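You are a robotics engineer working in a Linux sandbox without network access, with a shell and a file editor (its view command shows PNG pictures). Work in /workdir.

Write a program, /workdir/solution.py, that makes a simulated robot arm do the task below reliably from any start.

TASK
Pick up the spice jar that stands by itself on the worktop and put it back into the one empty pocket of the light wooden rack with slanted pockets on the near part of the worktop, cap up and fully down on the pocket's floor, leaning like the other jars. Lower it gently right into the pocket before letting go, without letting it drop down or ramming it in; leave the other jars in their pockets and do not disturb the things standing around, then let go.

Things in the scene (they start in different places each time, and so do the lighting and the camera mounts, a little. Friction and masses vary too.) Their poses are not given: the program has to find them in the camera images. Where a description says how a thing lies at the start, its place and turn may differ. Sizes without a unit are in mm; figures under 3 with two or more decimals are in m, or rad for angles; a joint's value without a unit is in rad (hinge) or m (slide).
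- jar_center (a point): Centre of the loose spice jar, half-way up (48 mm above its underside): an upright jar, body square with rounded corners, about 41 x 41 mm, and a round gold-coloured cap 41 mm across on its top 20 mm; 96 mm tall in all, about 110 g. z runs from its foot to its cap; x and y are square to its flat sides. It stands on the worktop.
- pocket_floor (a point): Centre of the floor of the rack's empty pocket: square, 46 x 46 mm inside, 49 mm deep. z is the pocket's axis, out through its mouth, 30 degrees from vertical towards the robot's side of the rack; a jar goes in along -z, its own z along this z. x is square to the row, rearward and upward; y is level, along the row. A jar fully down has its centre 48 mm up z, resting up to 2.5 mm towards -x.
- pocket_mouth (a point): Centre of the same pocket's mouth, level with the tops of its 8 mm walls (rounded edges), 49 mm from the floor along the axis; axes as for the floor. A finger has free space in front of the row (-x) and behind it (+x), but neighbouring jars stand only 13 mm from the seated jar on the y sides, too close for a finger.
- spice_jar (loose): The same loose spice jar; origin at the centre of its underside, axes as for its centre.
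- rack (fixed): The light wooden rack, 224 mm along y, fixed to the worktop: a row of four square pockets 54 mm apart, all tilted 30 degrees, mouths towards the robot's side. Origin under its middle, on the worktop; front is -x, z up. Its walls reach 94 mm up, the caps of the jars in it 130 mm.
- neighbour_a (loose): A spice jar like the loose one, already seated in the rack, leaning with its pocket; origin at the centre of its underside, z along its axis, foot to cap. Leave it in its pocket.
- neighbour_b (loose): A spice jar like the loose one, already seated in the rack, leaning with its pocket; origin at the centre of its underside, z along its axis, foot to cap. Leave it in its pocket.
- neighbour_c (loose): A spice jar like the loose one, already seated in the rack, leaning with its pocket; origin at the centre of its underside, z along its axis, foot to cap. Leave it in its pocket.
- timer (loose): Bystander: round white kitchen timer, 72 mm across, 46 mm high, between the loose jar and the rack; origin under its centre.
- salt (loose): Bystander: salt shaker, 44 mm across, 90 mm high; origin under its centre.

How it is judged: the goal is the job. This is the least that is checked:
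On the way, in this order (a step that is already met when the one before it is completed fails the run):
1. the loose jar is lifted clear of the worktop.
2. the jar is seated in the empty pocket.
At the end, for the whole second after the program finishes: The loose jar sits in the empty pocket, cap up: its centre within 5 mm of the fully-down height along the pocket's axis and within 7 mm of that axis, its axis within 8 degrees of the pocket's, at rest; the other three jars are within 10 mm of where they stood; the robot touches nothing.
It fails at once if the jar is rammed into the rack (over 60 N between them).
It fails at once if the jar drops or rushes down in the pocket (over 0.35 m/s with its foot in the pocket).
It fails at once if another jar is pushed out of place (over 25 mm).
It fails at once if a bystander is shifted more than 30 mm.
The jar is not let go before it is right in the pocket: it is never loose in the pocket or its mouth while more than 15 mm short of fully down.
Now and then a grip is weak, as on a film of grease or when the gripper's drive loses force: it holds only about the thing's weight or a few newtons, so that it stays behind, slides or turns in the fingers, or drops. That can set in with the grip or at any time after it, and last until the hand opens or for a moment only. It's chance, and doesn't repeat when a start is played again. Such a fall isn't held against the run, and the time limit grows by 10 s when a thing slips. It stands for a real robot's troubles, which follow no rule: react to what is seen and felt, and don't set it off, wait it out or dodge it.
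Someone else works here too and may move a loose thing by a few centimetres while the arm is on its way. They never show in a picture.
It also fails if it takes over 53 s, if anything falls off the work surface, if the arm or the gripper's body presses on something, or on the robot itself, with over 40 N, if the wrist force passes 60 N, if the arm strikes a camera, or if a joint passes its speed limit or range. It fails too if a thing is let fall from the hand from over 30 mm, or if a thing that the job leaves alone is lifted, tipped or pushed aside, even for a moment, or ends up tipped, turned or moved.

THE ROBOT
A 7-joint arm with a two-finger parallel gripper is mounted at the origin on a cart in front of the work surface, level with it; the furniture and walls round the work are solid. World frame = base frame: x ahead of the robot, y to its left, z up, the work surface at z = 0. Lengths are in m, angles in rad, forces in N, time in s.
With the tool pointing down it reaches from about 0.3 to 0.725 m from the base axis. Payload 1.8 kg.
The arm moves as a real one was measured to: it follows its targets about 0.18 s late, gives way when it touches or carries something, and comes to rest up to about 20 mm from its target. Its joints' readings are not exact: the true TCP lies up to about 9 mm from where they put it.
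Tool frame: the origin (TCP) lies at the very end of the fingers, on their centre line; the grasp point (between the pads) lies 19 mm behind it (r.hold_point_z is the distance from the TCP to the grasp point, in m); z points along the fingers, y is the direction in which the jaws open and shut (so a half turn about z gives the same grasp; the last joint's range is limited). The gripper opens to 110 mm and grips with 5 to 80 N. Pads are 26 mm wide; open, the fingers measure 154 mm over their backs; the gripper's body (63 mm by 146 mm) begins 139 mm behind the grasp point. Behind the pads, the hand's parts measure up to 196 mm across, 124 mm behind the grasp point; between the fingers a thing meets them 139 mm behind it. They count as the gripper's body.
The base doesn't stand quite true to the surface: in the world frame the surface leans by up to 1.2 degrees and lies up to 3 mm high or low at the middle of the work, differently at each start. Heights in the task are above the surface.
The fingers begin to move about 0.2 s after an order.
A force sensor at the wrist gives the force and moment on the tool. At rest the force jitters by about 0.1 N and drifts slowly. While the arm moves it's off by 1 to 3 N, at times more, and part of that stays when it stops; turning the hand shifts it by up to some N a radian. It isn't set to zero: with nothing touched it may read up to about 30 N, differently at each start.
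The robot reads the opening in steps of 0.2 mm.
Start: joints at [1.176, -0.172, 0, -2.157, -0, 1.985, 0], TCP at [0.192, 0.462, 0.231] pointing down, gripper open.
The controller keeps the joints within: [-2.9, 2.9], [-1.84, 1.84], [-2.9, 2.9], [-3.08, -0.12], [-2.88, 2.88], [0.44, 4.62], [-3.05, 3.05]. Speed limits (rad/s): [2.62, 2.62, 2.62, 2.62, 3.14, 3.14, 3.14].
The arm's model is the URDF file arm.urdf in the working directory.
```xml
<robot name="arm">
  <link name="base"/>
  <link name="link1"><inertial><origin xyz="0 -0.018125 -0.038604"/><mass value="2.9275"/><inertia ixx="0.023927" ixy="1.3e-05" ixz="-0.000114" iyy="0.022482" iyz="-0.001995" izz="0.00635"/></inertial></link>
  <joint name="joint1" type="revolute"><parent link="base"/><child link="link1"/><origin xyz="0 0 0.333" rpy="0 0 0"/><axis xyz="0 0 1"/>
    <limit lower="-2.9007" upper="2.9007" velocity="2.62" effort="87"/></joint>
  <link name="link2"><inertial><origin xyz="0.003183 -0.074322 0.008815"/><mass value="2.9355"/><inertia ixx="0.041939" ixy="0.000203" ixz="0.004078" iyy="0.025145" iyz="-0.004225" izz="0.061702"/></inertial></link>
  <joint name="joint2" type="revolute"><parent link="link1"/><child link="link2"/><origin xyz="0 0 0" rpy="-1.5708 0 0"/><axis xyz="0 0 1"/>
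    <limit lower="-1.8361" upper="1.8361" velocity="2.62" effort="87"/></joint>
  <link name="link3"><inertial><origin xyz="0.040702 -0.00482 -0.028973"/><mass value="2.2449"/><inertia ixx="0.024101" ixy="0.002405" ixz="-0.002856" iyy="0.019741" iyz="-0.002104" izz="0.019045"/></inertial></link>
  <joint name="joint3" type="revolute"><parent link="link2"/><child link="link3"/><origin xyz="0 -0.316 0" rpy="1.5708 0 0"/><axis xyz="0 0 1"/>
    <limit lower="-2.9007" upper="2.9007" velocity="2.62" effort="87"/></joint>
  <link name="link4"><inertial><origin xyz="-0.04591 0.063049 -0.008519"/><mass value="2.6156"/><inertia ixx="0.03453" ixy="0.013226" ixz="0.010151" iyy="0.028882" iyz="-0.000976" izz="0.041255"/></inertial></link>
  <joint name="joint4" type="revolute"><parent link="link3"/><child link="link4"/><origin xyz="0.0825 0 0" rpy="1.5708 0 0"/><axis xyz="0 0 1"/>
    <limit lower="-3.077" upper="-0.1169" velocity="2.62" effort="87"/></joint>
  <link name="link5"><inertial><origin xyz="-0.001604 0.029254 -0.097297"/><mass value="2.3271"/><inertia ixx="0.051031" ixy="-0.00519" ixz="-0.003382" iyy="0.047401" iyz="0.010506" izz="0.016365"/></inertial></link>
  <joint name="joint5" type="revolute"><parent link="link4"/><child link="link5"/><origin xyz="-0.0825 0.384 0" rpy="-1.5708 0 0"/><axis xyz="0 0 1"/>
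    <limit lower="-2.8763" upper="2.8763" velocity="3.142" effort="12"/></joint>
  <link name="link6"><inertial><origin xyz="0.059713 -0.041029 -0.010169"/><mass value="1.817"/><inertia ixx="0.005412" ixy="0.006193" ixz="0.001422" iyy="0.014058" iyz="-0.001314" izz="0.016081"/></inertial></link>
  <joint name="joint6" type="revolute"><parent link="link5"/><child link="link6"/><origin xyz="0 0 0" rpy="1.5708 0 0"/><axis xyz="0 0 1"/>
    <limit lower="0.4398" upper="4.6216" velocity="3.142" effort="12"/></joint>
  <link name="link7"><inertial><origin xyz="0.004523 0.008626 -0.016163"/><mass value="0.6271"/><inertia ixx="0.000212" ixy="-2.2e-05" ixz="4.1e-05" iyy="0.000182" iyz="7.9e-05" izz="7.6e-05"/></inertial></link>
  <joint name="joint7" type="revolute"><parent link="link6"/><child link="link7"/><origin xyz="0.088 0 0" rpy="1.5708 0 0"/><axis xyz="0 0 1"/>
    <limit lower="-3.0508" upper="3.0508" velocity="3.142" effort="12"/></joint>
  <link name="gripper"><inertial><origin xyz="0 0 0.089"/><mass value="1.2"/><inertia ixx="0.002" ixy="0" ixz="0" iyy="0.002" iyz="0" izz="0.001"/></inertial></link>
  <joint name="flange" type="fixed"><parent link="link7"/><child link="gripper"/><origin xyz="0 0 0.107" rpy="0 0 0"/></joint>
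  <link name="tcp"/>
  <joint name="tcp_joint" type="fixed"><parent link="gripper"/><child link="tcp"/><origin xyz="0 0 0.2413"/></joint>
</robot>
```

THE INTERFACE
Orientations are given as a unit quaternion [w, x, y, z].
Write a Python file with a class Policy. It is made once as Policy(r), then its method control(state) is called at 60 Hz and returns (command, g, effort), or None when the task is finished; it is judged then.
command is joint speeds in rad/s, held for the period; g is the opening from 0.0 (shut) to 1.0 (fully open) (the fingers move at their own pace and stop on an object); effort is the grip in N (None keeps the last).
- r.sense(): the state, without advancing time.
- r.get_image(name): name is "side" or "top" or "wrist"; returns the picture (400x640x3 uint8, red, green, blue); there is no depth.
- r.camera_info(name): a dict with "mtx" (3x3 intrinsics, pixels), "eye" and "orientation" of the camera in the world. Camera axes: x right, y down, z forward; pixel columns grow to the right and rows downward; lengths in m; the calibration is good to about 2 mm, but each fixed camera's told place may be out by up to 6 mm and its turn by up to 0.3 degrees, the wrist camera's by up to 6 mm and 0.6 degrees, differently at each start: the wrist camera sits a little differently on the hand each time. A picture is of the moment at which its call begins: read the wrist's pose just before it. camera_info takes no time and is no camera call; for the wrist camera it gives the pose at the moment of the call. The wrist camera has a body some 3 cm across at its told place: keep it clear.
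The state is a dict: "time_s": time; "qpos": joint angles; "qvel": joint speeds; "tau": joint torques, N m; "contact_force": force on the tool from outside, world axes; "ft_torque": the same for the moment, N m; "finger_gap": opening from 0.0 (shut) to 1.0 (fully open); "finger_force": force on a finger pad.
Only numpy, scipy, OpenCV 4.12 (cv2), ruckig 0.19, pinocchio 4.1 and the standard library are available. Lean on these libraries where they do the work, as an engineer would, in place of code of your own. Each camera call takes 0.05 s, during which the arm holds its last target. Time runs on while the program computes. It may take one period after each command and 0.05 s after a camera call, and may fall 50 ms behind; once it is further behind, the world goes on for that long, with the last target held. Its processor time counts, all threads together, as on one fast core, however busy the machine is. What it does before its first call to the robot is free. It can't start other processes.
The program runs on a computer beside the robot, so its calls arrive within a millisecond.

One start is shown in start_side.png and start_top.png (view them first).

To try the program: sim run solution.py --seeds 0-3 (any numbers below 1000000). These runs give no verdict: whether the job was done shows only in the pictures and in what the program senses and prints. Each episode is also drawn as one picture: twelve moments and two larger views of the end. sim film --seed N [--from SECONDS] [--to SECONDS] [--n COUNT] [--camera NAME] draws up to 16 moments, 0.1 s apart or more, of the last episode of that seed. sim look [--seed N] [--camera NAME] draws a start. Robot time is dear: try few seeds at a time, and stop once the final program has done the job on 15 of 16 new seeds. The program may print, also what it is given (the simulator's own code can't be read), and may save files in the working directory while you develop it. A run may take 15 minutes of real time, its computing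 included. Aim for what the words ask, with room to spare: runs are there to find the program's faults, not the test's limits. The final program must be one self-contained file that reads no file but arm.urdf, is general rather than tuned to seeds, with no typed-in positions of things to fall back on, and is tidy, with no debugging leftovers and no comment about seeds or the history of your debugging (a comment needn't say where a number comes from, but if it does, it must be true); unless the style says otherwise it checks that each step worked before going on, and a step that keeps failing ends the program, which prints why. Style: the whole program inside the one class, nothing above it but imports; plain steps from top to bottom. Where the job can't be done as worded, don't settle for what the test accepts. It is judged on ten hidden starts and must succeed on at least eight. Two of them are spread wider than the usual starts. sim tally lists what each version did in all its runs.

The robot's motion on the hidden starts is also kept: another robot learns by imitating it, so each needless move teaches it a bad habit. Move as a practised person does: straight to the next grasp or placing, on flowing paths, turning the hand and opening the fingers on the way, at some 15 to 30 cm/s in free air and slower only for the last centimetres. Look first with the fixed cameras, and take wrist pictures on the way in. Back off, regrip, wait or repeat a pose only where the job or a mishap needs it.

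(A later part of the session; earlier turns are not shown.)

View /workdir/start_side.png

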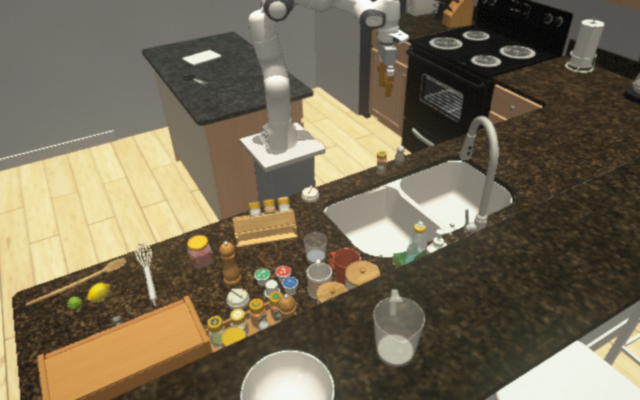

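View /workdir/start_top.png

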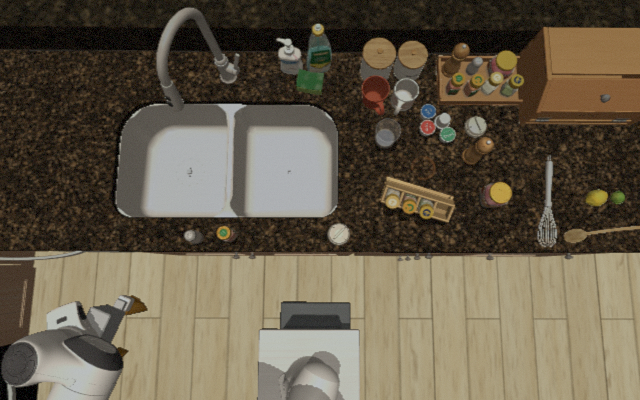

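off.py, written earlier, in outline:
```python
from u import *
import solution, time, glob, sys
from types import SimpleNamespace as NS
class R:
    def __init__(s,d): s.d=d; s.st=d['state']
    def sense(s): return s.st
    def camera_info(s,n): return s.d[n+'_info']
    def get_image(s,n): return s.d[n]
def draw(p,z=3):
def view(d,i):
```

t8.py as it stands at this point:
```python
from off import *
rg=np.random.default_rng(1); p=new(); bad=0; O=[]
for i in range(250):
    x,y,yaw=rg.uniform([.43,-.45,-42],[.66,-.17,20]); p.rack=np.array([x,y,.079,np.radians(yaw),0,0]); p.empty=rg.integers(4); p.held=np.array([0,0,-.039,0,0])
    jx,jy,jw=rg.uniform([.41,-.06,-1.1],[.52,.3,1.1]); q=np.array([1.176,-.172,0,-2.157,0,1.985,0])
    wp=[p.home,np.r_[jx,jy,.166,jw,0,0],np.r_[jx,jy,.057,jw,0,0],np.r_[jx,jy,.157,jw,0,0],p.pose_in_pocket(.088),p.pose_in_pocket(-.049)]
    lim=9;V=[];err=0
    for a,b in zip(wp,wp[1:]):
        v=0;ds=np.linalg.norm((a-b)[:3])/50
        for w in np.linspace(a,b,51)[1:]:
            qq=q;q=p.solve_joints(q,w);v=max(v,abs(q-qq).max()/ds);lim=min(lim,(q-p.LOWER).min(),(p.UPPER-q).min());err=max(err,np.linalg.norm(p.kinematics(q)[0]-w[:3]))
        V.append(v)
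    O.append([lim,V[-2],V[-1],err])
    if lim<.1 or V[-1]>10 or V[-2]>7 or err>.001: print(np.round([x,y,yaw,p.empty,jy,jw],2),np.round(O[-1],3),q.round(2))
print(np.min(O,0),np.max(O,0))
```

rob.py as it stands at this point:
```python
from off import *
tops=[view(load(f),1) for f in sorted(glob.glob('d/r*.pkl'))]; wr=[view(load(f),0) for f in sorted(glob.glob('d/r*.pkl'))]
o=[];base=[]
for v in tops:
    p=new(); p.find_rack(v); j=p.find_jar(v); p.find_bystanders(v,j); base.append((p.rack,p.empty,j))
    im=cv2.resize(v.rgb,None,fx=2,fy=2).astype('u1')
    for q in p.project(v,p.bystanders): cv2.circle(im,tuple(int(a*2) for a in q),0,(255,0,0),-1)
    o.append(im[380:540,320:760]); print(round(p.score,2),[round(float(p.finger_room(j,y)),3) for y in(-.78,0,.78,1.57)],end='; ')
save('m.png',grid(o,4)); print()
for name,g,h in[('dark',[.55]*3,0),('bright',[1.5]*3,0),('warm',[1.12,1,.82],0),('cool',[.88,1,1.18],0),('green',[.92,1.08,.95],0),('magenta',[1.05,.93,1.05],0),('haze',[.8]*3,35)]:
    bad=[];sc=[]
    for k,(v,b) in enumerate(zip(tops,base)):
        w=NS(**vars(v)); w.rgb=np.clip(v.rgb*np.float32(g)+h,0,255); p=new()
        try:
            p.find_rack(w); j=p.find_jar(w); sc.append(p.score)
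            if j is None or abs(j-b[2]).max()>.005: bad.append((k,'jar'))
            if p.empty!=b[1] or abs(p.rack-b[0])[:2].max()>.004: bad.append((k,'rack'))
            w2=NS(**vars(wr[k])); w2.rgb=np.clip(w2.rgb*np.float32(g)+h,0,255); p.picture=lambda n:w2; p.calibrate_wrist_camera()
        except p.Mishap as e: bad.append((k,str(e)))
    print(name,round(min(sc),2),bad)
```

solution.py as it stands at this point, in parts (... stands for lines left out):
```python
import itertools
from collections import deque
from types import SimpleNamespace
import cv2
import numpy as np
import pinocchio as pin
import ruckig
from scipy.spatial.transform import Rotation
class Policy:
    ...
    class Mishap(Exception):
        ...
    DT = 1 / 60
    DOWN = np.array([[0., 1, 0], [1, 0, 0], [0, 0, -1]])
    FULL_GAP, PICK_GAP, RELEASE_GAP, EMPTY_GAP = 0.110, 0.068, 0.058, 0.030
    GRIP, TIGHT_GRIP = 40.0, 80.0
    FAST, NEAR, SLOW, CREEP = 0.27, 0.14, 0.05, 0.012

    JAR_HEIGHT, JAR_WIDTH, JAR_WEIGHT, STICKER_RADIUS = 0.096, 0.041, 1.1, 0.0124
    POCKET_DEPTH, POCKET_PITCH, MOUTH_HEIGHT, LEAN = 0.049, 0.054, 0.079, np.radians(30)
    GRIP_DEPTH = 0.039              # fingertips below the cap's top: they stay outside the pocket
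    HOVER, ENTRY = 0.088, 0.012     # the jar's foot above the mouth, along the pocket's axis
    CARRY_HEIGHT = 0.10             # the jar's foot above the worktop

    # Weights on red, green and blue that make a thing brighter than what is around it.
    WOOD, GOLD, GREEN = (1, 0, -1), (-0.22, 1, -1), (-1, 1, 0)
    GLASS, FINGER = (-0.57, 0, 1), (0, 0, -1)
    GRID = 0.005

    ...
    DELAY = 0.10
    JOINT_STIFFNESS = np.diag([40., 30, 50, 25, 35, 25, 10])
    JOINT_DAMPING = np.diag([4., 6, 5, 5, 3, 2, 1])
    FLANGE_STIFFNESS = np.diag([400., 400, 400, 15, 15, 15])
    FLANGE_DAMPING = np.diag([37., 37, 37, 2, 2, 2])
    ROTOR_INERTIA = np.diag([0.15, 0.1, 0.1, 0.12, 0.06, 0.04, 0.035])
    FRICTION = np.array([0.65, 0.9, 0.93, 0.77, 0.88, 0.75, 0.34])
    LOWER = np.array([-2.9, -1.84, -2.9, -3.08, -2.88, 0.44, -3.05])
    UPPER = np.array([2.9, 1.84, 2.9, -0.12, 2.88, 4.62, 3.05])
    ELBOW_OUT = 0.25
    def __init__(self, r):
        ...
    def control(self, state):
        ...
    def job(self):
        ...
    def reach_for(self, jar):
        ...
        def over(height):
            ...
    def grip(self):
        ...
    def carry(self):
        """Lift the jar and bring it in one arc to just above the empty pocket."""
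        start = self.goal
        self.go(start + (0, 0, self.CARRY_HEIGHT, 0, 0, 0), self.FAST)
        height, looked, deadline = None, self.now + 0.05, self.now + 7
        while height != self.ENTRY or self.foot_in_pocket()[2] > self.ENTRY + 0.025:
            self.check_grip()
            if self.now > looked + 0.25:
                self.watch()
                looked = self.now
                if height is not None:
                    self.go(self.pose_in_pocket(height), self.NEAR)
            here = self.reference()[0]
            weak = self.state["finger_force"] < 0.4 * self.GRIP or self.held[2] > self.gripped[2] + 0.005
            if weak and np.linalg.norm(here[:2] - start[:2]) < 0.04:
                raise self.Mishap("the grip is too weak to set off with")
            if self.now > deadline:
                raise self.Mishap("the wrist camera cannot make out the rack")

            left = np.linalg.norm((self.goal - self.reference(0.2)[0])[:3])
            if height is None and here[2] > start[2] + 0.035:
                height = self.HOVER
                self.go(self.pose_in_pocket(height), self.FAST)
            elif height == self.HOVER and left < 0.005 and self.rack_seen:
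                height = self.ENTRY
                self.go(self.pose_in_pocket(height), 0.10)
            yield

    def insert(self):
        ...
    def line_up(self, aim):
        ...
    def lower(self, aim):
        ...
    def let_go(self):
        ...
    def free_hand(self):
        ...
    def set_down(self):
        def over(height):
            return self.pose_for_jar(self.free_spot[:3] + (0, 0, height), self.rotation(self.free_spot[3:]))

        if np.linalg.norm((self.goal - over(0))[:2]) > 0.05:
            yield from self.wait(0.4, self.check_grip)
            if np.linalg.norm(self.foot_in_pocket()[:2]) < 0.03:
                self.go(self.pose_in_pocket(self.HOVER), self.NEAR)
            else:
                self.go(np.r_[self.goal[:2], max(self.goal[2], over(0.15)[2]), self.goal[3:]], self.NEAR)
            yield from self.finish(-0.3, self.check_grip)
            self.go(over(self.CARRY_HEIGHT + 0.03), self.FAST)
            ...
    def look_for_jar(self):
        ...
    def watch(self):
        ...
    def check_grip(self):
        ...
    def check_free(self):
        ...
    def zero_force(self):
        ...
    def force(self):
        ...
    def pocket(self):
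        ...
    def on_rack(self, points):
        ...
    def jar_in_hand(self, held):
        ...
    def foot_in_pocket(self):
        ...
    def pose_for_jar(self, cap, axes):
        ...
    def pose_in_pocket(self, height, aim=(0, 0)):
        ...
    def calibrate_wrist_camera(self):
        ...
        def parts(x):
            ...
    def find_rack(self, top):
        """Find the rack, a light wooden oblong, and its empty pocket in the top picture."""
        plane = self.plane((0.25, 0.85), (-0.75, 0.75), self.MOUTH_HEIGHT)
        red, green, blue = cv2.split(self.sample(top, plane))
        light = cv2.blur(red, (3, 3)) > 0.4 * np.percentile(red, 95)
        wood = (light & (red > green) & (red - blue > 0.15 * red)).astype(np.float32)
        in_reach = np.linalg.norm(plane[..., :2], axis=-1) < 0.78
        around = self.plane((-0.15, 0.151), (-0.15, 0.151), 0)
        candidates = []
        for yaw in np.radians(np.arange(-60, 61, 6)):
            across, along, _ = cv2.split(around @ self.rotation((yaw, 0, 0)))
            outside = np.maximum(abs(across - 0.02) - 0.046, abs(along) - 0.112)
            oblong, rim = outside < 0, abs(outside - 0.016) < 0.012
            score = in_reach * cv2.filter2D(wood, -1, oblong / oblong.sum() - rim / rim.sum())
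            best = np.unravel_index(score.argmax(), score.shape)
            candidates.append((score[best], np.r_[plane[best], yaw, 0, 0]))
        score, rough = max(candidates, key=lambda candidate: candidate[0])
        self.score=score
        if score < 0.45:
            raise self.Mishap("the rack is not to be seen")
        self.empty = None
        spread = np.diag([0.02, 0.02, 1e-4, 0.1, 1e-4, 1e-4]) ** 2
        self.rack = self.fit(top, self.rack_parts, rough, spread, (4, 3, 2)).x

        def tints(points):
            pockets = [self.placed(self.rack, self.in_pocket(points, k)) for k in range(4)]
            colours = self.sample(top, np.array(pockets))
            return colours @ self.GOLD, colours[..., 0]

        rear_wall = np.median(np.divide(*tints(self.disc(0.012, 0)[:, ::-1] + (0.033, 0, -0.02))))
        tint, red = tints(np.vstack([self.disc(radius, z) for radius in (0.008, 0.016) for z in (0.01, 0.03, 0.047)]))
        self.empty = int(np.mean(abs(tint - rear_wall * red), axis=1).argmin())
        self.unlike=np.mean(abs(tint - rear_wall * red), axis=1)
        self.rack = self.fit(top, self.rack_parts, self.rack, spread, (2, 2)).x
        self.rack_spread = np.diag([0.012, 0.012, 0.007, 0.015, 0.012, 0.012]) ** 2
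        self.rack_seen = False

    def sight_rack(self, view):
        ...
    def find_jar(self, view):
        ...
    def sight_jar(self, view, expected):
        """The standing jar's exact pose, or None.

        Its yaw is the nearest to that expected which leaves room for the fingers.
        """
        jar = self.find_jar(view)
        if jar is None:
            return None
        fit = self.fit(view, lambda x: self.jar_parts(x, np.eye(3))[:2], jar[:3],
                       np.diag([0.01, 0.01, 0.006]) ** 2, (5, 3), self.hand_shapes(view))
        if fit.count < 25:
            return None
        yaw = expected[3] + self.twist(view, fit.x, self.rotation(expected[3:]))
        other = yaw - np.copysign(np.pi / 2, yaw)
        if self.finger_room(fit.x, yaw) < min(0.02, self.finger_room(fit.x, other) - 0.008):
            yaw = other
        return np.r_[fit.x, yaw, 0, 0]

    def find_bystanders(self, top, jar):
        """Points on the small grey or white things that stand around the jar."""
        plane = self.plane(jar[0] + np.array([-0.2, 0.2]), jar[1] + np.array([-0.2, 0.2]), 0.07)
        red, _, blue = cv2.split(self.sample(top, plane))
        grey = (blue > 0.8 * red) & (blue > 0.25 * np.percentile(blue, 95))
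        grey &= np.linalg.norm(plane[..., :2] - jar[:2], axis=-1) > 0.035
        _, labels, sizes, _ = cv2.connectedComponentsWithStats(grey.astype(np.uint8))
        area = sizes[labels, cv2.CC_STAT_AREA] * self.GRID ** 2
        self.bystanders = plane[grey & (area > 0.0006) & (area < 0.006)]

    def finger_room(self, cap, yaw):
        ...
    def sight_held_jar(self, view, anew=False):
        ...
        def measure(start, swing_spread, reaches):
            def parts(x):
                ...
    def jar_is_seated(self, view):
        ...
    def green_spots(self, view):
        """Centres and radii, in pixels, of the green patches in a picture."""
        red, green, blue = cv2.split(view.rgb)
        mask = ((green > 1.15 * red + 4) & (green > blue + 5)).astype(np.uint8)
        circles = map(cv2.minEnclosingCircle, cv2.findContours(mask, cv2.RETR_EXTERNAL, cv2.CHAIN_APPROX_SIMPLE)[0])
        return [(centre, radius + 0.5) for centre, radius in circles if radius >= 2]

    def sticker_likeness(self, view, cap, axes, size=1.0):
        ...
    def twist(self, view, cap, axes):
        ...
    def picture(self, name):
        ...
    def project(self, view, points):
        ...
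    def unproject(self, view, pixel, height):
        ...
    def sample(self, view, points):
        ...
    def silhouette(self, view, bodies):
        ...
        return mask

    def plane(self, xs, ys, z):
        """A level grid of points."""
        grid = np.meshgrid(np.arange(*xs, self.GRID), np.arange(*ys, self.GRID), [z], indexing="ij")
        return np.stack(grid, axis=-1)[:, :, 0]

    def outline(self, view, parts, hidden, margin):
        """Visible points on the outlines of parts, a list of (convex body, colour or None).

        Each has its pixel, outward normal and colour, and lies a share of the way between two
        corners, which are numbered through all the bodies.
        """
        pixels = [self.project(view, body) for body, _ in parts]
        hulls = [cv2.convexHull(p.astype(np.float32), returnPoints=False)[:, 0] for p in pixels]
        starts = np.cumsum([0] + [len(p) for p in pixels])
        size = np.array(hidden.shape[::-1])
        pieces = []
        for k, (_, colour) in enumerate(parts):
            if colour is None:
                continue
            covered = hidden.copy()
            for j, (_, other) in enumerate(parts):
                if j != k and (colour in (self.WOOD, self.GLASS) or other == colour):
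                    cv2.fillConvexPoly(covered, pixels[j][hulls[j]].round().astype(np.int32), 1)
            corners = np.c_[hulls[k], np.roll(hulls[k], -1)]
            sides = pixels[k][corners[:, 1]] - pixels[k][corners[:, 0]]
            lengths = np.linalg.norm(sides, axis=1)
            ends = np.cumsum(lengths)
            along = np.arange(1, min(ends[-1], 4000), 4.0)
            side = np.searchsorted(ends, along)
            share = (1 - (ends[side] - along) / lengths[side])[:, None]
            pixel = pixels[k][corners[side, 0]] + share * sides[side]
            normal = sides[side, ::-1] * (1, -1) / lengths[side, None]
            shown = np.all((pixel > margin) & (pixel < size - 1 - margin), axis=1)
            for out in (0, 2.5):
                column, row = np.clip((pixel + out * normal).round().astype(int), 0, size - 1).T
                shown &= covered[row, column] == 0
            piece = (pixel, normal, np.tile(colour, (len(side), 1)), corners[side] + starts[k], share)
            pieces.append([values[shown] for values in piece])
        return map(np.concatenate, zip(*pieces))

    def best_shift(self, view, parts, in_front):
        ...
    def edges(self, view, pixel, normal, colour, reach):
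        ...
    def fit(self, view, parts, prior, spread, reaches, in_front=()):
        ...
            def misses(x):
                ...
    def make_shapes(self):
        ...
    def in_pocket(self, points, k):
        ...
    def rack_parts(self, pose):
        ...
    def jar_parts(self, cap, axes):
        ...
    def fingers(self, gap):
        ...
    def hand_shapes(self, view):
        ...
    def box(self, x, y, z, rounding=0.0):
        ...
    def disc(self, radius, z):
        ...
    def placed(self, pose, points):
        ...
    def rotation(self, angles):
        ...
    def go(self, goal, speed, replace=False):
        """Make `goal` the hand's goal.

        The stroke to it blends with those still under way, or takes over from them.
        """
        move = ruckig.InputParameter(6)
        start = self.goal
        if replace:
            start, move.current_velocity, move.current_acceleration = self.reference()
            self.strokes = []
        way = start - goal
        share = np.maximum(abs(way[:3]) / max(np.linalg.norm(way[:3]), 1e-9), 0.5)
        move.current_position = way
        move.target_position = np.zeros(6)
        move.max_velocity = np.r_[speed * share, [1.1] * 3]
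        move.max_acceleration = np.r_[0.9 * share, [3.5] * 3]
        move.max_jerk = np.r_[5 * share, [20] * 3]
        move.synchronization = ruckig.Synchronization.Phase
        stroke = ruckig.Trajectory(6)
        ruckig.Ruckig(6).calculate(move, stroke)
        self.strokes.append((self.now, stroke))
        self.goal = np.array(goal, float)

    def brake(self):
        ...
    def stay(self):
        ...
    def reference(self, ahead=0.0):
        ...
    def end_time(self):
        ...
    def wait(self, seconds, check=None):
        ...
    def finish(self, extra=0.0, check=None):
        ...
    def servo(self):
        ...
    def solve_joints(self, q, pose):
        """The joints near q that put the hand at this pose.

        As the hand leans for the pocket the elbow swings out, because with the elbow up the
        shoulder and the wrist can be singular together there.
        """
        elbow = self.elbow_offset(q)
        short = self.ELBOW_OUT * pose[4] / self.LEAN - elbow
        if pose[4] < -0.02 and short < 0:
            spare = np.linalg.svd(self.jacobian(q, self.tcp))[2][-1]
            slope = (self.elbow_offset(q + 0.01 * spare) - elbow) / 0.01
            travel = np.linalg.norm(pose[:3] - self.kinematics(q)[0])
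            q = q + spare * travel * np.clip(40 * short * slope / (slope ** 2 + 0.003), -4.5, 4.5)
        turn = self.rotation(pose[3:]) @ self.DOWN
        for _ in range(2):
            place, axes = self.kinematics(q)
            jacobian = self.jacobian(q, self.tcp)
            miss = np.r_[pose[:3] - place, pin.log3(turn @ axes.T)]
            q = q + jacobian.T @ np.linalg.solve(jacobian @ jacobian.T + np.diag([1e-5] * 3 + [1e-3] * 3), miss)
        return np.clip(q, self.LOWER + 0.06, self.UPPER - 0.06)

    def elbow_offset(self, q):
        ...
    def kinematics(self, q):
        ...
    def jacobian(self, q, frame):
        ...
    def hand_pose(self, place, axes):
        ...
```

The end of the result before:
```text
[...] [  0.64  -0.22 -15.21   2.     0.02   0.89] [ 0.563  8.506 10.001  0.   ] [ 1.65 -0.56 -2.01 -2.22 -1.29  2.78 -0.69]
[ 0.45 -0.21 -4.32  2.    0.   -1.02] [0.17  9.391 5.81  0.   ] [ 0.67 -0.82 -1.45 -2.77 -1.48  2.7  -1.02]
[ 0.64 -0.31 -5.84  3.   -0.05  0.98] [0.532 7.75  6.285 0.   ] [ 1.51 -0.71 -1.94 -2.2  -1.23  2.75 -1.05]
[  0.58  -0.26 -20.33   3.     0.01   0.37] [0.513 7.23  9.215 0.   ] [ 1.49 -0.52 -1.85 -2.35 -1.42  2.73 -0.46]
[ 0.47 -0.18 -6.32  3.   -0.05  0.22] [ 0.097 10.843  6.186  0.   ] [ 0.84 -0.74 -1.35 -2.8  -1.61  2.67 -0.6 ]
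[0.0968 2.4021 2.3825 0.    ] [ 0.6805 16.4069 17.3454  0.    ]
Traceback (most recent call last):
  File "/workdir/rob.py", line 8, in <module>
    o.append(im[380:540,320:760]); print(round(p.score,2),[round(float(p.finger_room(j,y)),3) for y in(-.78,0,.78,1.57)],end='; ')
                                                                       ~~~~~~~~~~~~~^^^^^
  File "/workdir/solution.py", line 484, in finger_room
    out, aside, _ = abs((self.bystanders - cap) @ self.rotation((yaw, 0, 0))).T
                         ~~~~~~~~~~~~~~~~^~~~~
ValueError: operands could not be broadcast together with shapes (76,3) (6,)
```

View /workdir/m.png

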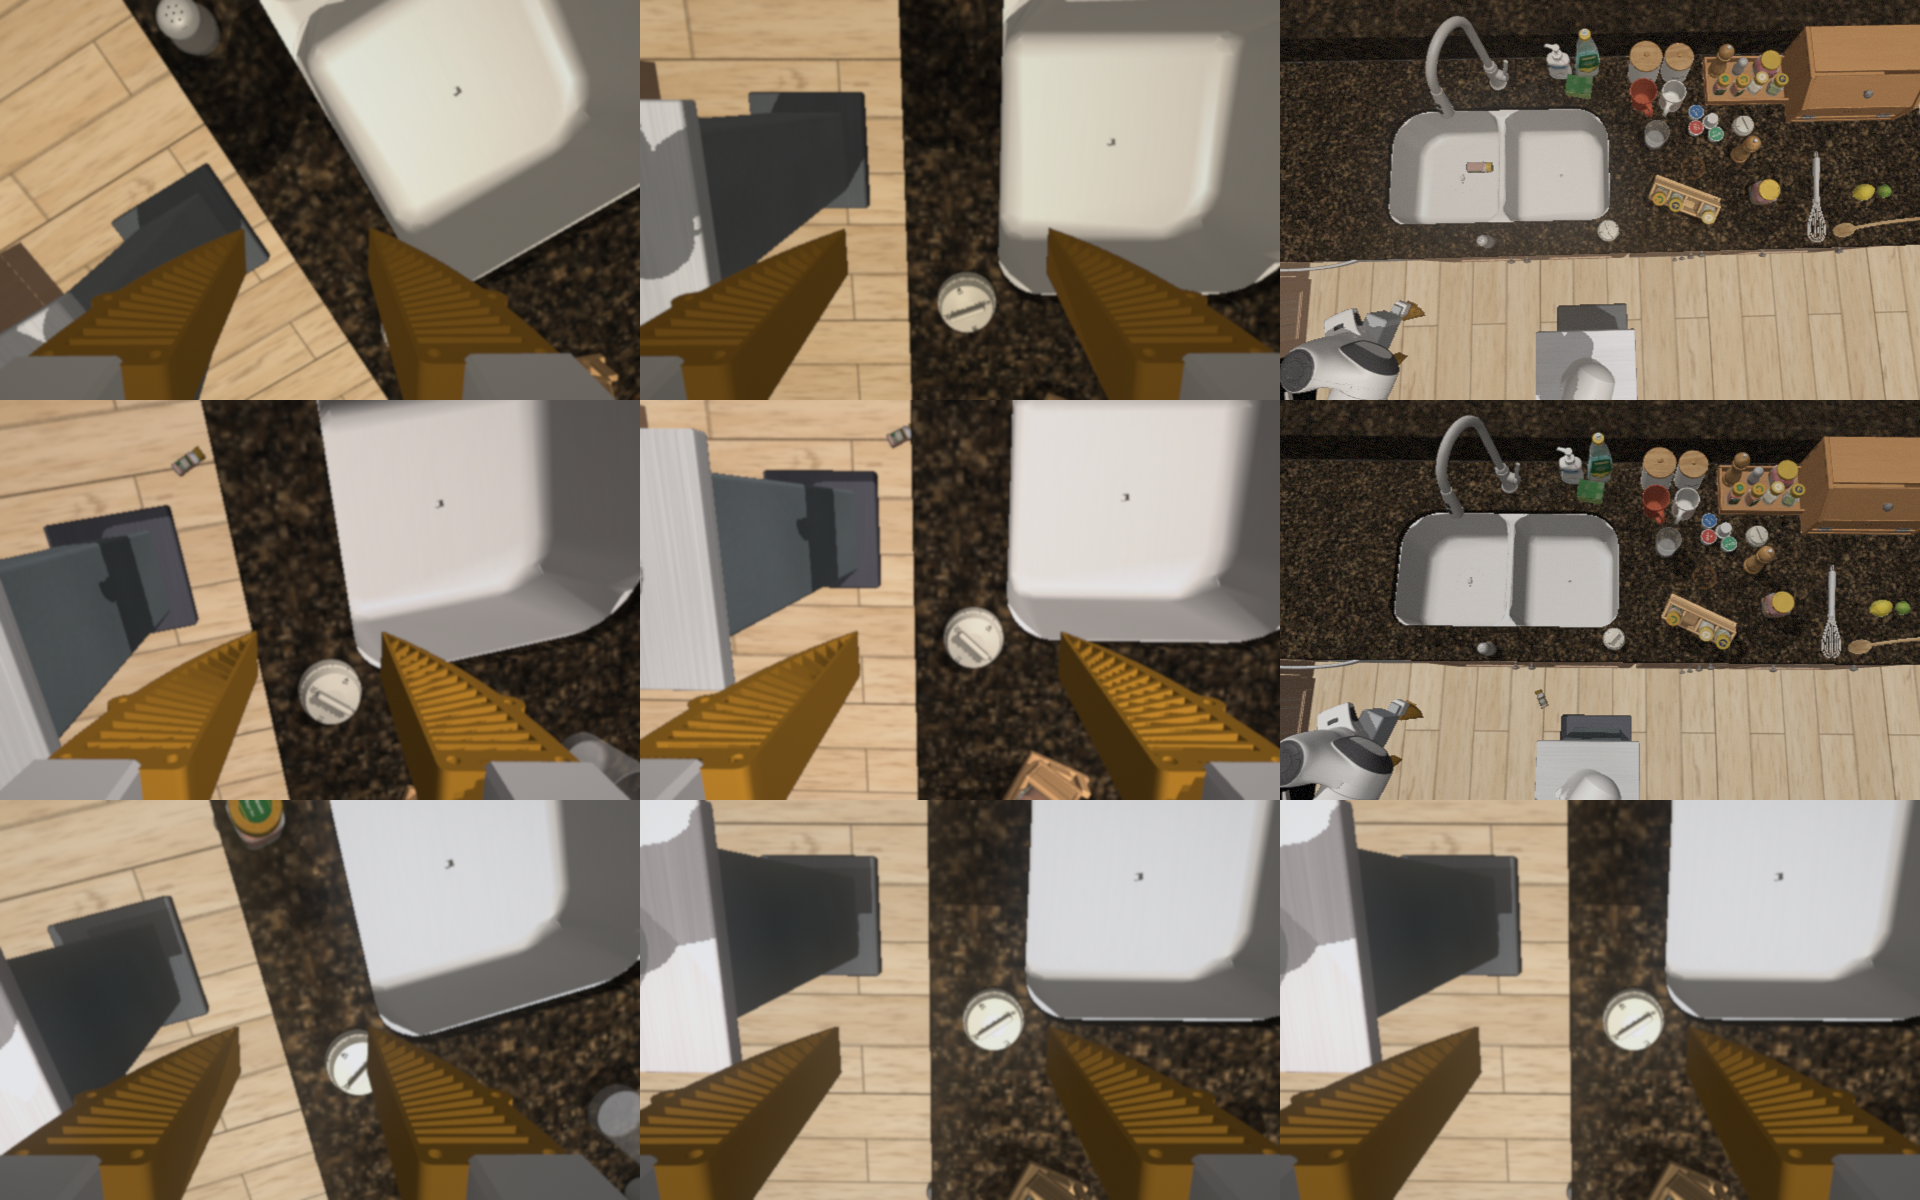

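```bash
cd /workdir; python3 - <<'E'
s=open('solution.py').read()
def rep(a,b):
    global s
    assert s.count(a)>=1,a
    s=s.replace(a,b)
rep("            travel = np.linalg.norm(pose[:3] - self.kinematics(q)[0])\n","            way = pose - self.hand_pose(*self.kinematics(q))\n            travel = np.linalg.norm(way[:3]) + 0.25 * abs(way[4])\n")
rep("np.r_[speed * share, [1.1] * 3]","np.r_[speed * share, 1.1, 0.45, 0.45]")
rep("CARRY_HEIGHT = 0.10             #","CARRY_HEIGHT = 0.14             #")
rep("self.go(start + (0, 0, self.CARRY_HEIGHT, 0, 0, 0), self.FAST)","self.go(start + (0, 0, self.CARRY_HEIGHT, 0, 0, 0), 0.2)")
rep("over(self.CARRY_HEIGHT + 0.03)","over(self.CARRY_HEIGHT)"); rep("over(0.15)[2]","over(self.CARRY_HEIGHT)[2]")
open('solution.py','w').write(s)
E
sed -i 's/finger_room(j,y)/finger_room(j[:3],y)/' rob.py; OMP_NUM_THREADS=1 python3 rob.py
cat > t8.py <<'E'
from off import *
from multiprocessing import Pool
def one(i):
    rg=np.random.default_rng(i); p=new()
    x,y,yaw=rg.uniform([.43,-.45,-42],[.66,-.19,20]); p.rack=np.array([x,y,.079,np.radians(yaw),0,0]); p.empty=rg.integers(4); p.held=np.array([0,0,-.039,0,0])
    jx,jy,jw=rg.uniform([.41,-.04,-.9],[.52,.3,.9]); q=p.q_ref
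    wp=[p.home,np.r_[jx,jy,.166,jw,0,0],np.r_[jx,jy,.057,jw,0,0]]
    for a,b in zip(wp,wp[1:]):
        for w in np.linspace(a,b,40)[1:]: q=p.solve_joints(q,w)
    p.goal=wp[-1]; p.go(p.goal+(0,0,p.CARRY_HEIGHT,0,0,0),.2); st=0; v=0; lim=9; cl=9; vt=0; vi=0
    obs=np.vstack([p.placed(p.rack,p.in_pocket(p.disc(r,z),k)) for k in range(4) if k!=p.empty for r,z in((.0206,.047),(.01,.047),(.0206,.035))])
    while p.now<p.end_time():
        p.now+=1/60; w,sp,_=p.reference(); qq=q; q=p.solve_joints(q,w); s=abs(q-qq).max()*60; v=max(v,s); vt=max(vt,np.linalg.norm(sp[:3])); lim=min(lim,(q-p.LOWER).min(),(p.UPPER-q).min())
        if st==3: vi=max(vi,s)
        left=np.linalg.norm((p.goal-p.reference(.2)[0])[:3])
        if st==0 and w[2]>.092: st=1; p.go(p.pose_in_pocket(.088),.27)
        elif st==1 and left<.005: st=2; p.go(p.pose_in_pocket(.012),.1)
        elif st==2 and left<.005: st=3; p.go(p.pose_in_pocket(-.049),.05)
        a,A=p.kinematics(q); l=(obs-a)@A-(0,0,.009); d=np.linalg.norm(np.maximum(abs(l)-(.0205,.0205,.048),0),axis=1).min(); cl=min(cl,d)
    return [x,y,yaw,p.empty,jx,jy,v,vi,vt,lim,cl]
O=np.array(Pool(4).map(one,range(300))); print(O.min(0)[6:],O.max(0)[6:],np.median(O,0)[6:]); print(O[np.argsort(-O[:,6])[:4]].round(2)); print(O[np.argsort(O[:,10])[:4]].round(3))
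E
OMP_NUM_THREADS=1 python3 t8.py
```

View /workdir/m.png

```text
0.9 [0.037, 0.067, 0.065, 0.038]; 0.75 [0.016, 0.021, 0.026, 0.011]; 0.94 [0.126, 0.152, 0.122, 0.116]; 0.72 [0.089, 0.117, 0.089, 0.081]; 0.68 [0.036, 0.043, 0.072, 0.053]; 0.79 [0.051, 0.047, 0.019, 0.02]; 0.87 [1.0, 1.0, 1.0, 1.0]; 0.86 [0.068, 0.078, 0.104, 0.076]; 0.91 [0.0, 0.027, 0.023, 0.0]; 0.9 [0.116, 0.147, 0.129, 0.112]; 0.86 [0.063, 0.056, 0.063, 0.092]; 0.87 [0.081, 0.112, 0.091, 0.076]; 0.92 [1.0, 1.0, 1.0, 1.0]; 0.78 [0.066, 0.062, 0.066, 0.092]; 0.81 [0.096, 0.127, 0.096, 0.091]; 0.87 [0.032, 0.026, 0.031, 0.038]; 0.87 [0.101, 0.132, 0.111, 0.096]; 
dark 0.68 []
bright 0.45 [(1, 'rack'), (3, 'the rack is not to be seen'), (4, 'rack')]
warm 0.74 []
cool 0.47 [(1, 'the rack is not to be seen'), (3, 'the rack is not to be seen'), (4, 'the rack is not to be seen'), (14, 'rack')]
green 0.45 [(1, 'the rack is not to be seen'), (3, 'the rack is not to be seen'), (4, 'the rack is not to be seen'), (5, 'the rack is not to be seen'), (14, 'the rack is not to be seen')]
magenta 0.69 [(6, 'jar'), (8, 'jar')]
haze 0.48 [(1, 'the rack is not to be seen'), (3, 'the rack is not to be seen'), (4, 'the rack is not to be seen'), (5, 'the rack is not to be seen'), (6, 'the rack is not to be seen'), (7, 'the rack is not to be seen'), (8, 'the rack is not to be seen'), (10, 'the rack is not to be seen'), (13, 'the rack is not to be seen'), (14, 'the rack is not to be seen'), (15, 'the rack is not to be seen'), (16, 'the rack is not to be seen')]
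[0.7115 0.1811 0.2155 0.1198 0.013 ] [1.8233 0.9665 0.3168 0.69   0.013 ] [1.0246 0.4521 0.3155 0.471  0.013 ]
[[  0.58  -0.19 -36.     2.     0.45   0.03   1.82   0.97   0.24   0.51   0.01]
 [  0.56  -0.34 -36.17   2.     0.48  -0.03   1.76   0.7    0.27   0.59   0.01]
 [  0.58  -0.26 -39.23   3.     0.49   0.07   1.73   0.73   0.26   0.64   0.01]
 [  0.55  -0.2  -33.06   3.     0.44   0.1    1.69   0.83   0.27   0.5    0.01]]
[[  0.577  -0.192 -36.003   2.      0.454   0.03    1.823   0.966   0.237   0.509   0.013]
 [  0.457  -0.231   7.518   3.      0.418   0.129   1.094   0.53    0.316   0.149   0.013]
 [  0.457  -0.281  -6.406   3.      0.498   0.088   1.116   0.662   0.315   0.193   0.013]
 [  0.477  -0.267   0.688   3.      0.483   0.002   1.086   0.613   0.275   0.239   0.013]]
```

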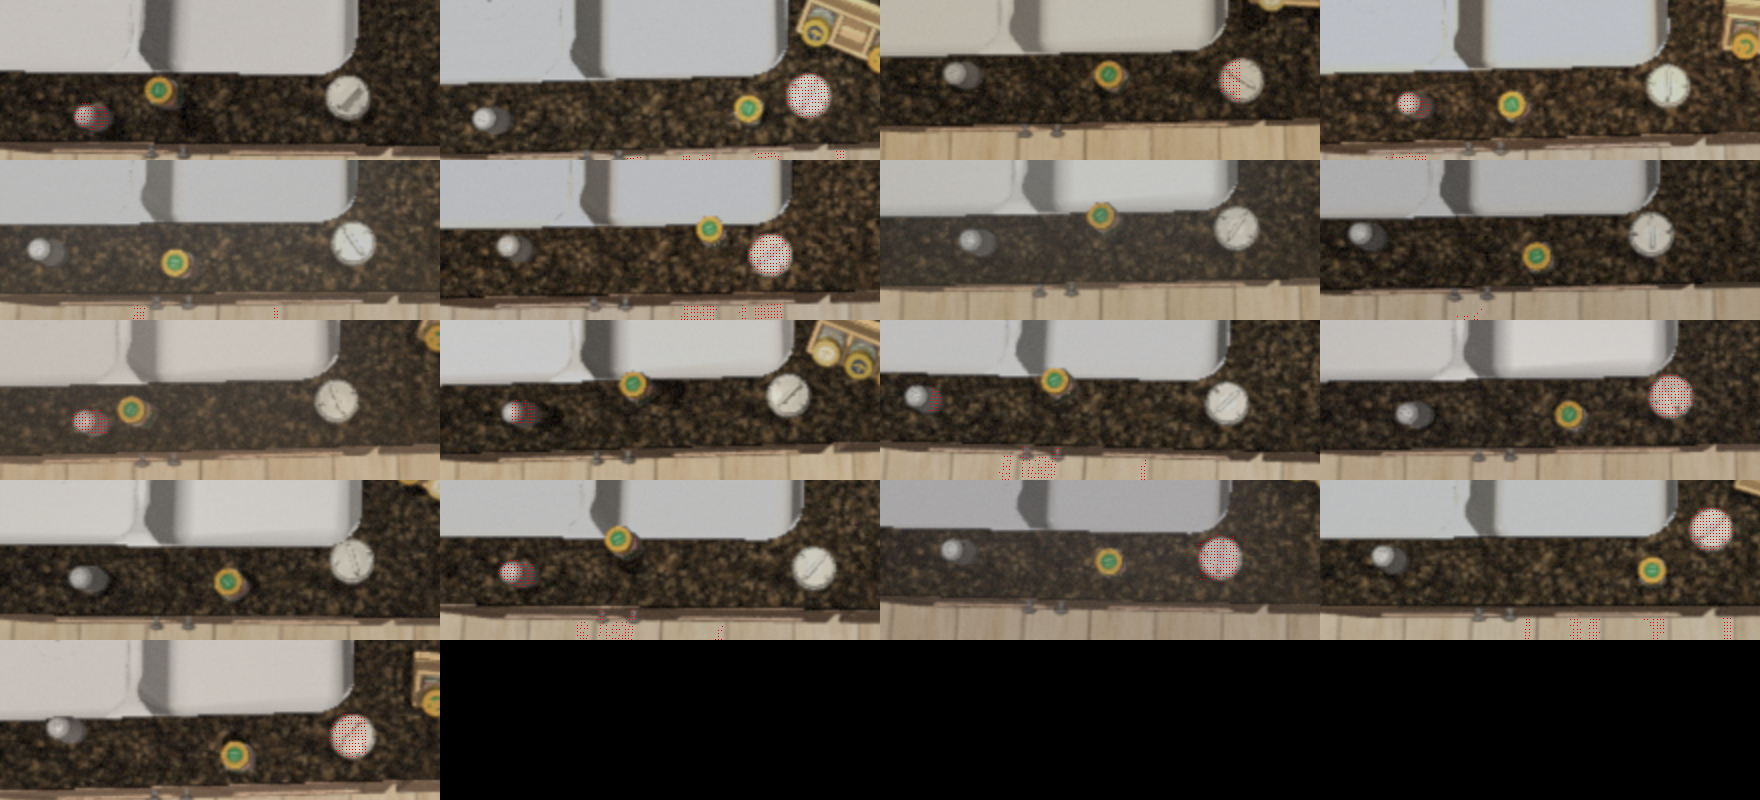

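```bash
cd /workdir; python3 - <<'E'
s=open('solution.py').read()
def rep(a,b):
    global s
    assert s.count(a)>=1,a
    s=s.replace(a,b)
rep('''        light = cv2.blur(red, (3, 3)) > 0.4 * np.percentile(red, 95)
        wood = (light & (red > green) & (red - blue > 0.15 * red)).astype(np.float32)
''','''        wood = (self.stands_out(red, 0.3) & self.stands_out(red + green - 2 * blue, 0.3)).astype(np.float32)
''')
rep('''        grey = (blue > 0.8 * red) & (blue > 0.25 * np.percentile(blue, 95))
''','''        grey = self.stands_out(blue, 0.15) & (blue > 0.8 * red)
''')
rep('''    def outline(''','''    def stands_out(self, values, share):
        """Where a map rises above the dark worktop's level by this share of its range."""
        values = cv2.blur(values, (3, 3))
        low, high = np.percentile(values, (25, 97))
        return values > low + share * (high - low)

    def outline(''')
rep('''((green > 1.15 * red + 4) & (green > blue + 5))''','''((green > red + 6) & (green > blue + 6))''')
rep("cv2.RETR_EXTERNAL","cv2.RETR_LIST"); rep("< min(0.02, self.finger_room","< min(0.015, self.finger_room")
open('solution.py','w').write(s)
E
OMP_NUM_THREADS=1 python3 rob.py; cat > t9.py <<'E'
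from off import *
for g in([1,1,1],[.92,1.08,.95],[.88,1,1.18]):
  T=[];n=0;N=0
  for f in sorted(glob.glob('d/r*.pkl')):
    d=load(f); p=new(); p.find_rack(view(d,1)); p.find_bystanders(view(d,1),p.find_jar(view(d,1)))
    for t,nm,e in d['ev']:
        if nm.endswith('ing_jar') and nm.startswith('sight') and e['out'] is not None:
            v=view(d,e['pic']); v.rgb*=np.float32(g); t=time.process_time(); o=p.sight_jar(v,e['out']); T.append(time.process_time()-t); N+=1; n+=o is not None and abs(o-e['out'])[:3].max()<.002 and abs(o[3]-e['out'][3])<.06
  print(n,N,np.mean(T),max(T))
E
OMP_NUM_THREADS=1 python3 t9.py
```

View /workdir/m.png

```text
0.96 [0.056, 0.087, 0.076, 0.052]; 0.95 [0.016, 0.021, 0.026, 0.011]; 0.95 [0.13, 0.157, 0.126, 0.121]; 0.95 [0.104, 0.125, 0.103, 0.096]; 0.94 [0.036, 0.043, 0.072, 0.053]; 0.93 [0.051, 0.047, 0.019, 0.02]; 0.95 [0.137, 0.162, 0.131, 0.126]; 0.93 [0.089, 0.101, 0.125, 0.095]; 0.95 [0.016, 0.047, 0.037, 0.011]; 0.95 [0.136, 0.167, 0.147, 0.132]; 0.94 [0.063, 0.061, 0.068, 0.092]; 0.95 [0.081, 0.112, 0.091, 0.076]; 0.96 [1.0, 1.0, 1.0, 1.0]; 0.92 [0.066, 0.062, 0.066, 0.097]; 0.97 [0.096, 0.127, 0.1, 0.091]; 0.96 [0.032, 0.026, 0.031, 0.038]; 0.93 [0.101, 0.132, 0.112, 0.097]; 
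dark 0.92 []
bright 0.91 []
warm 0.92 []
cool 0.89 [(6, 'jar')]
green 0.92 [(2, 'jar')]
magenta 0.91 [(6, 'jar'), (8, 'jar')]
haze 0.92 [(6, 'jar'), (8, 'jar')]
44 44 0.007278847613636352 0.009508943000000047
37 44 0.014038251431818189 0.042669073999999974
44 44 0.007880688477272696 0.012615529999999708
```

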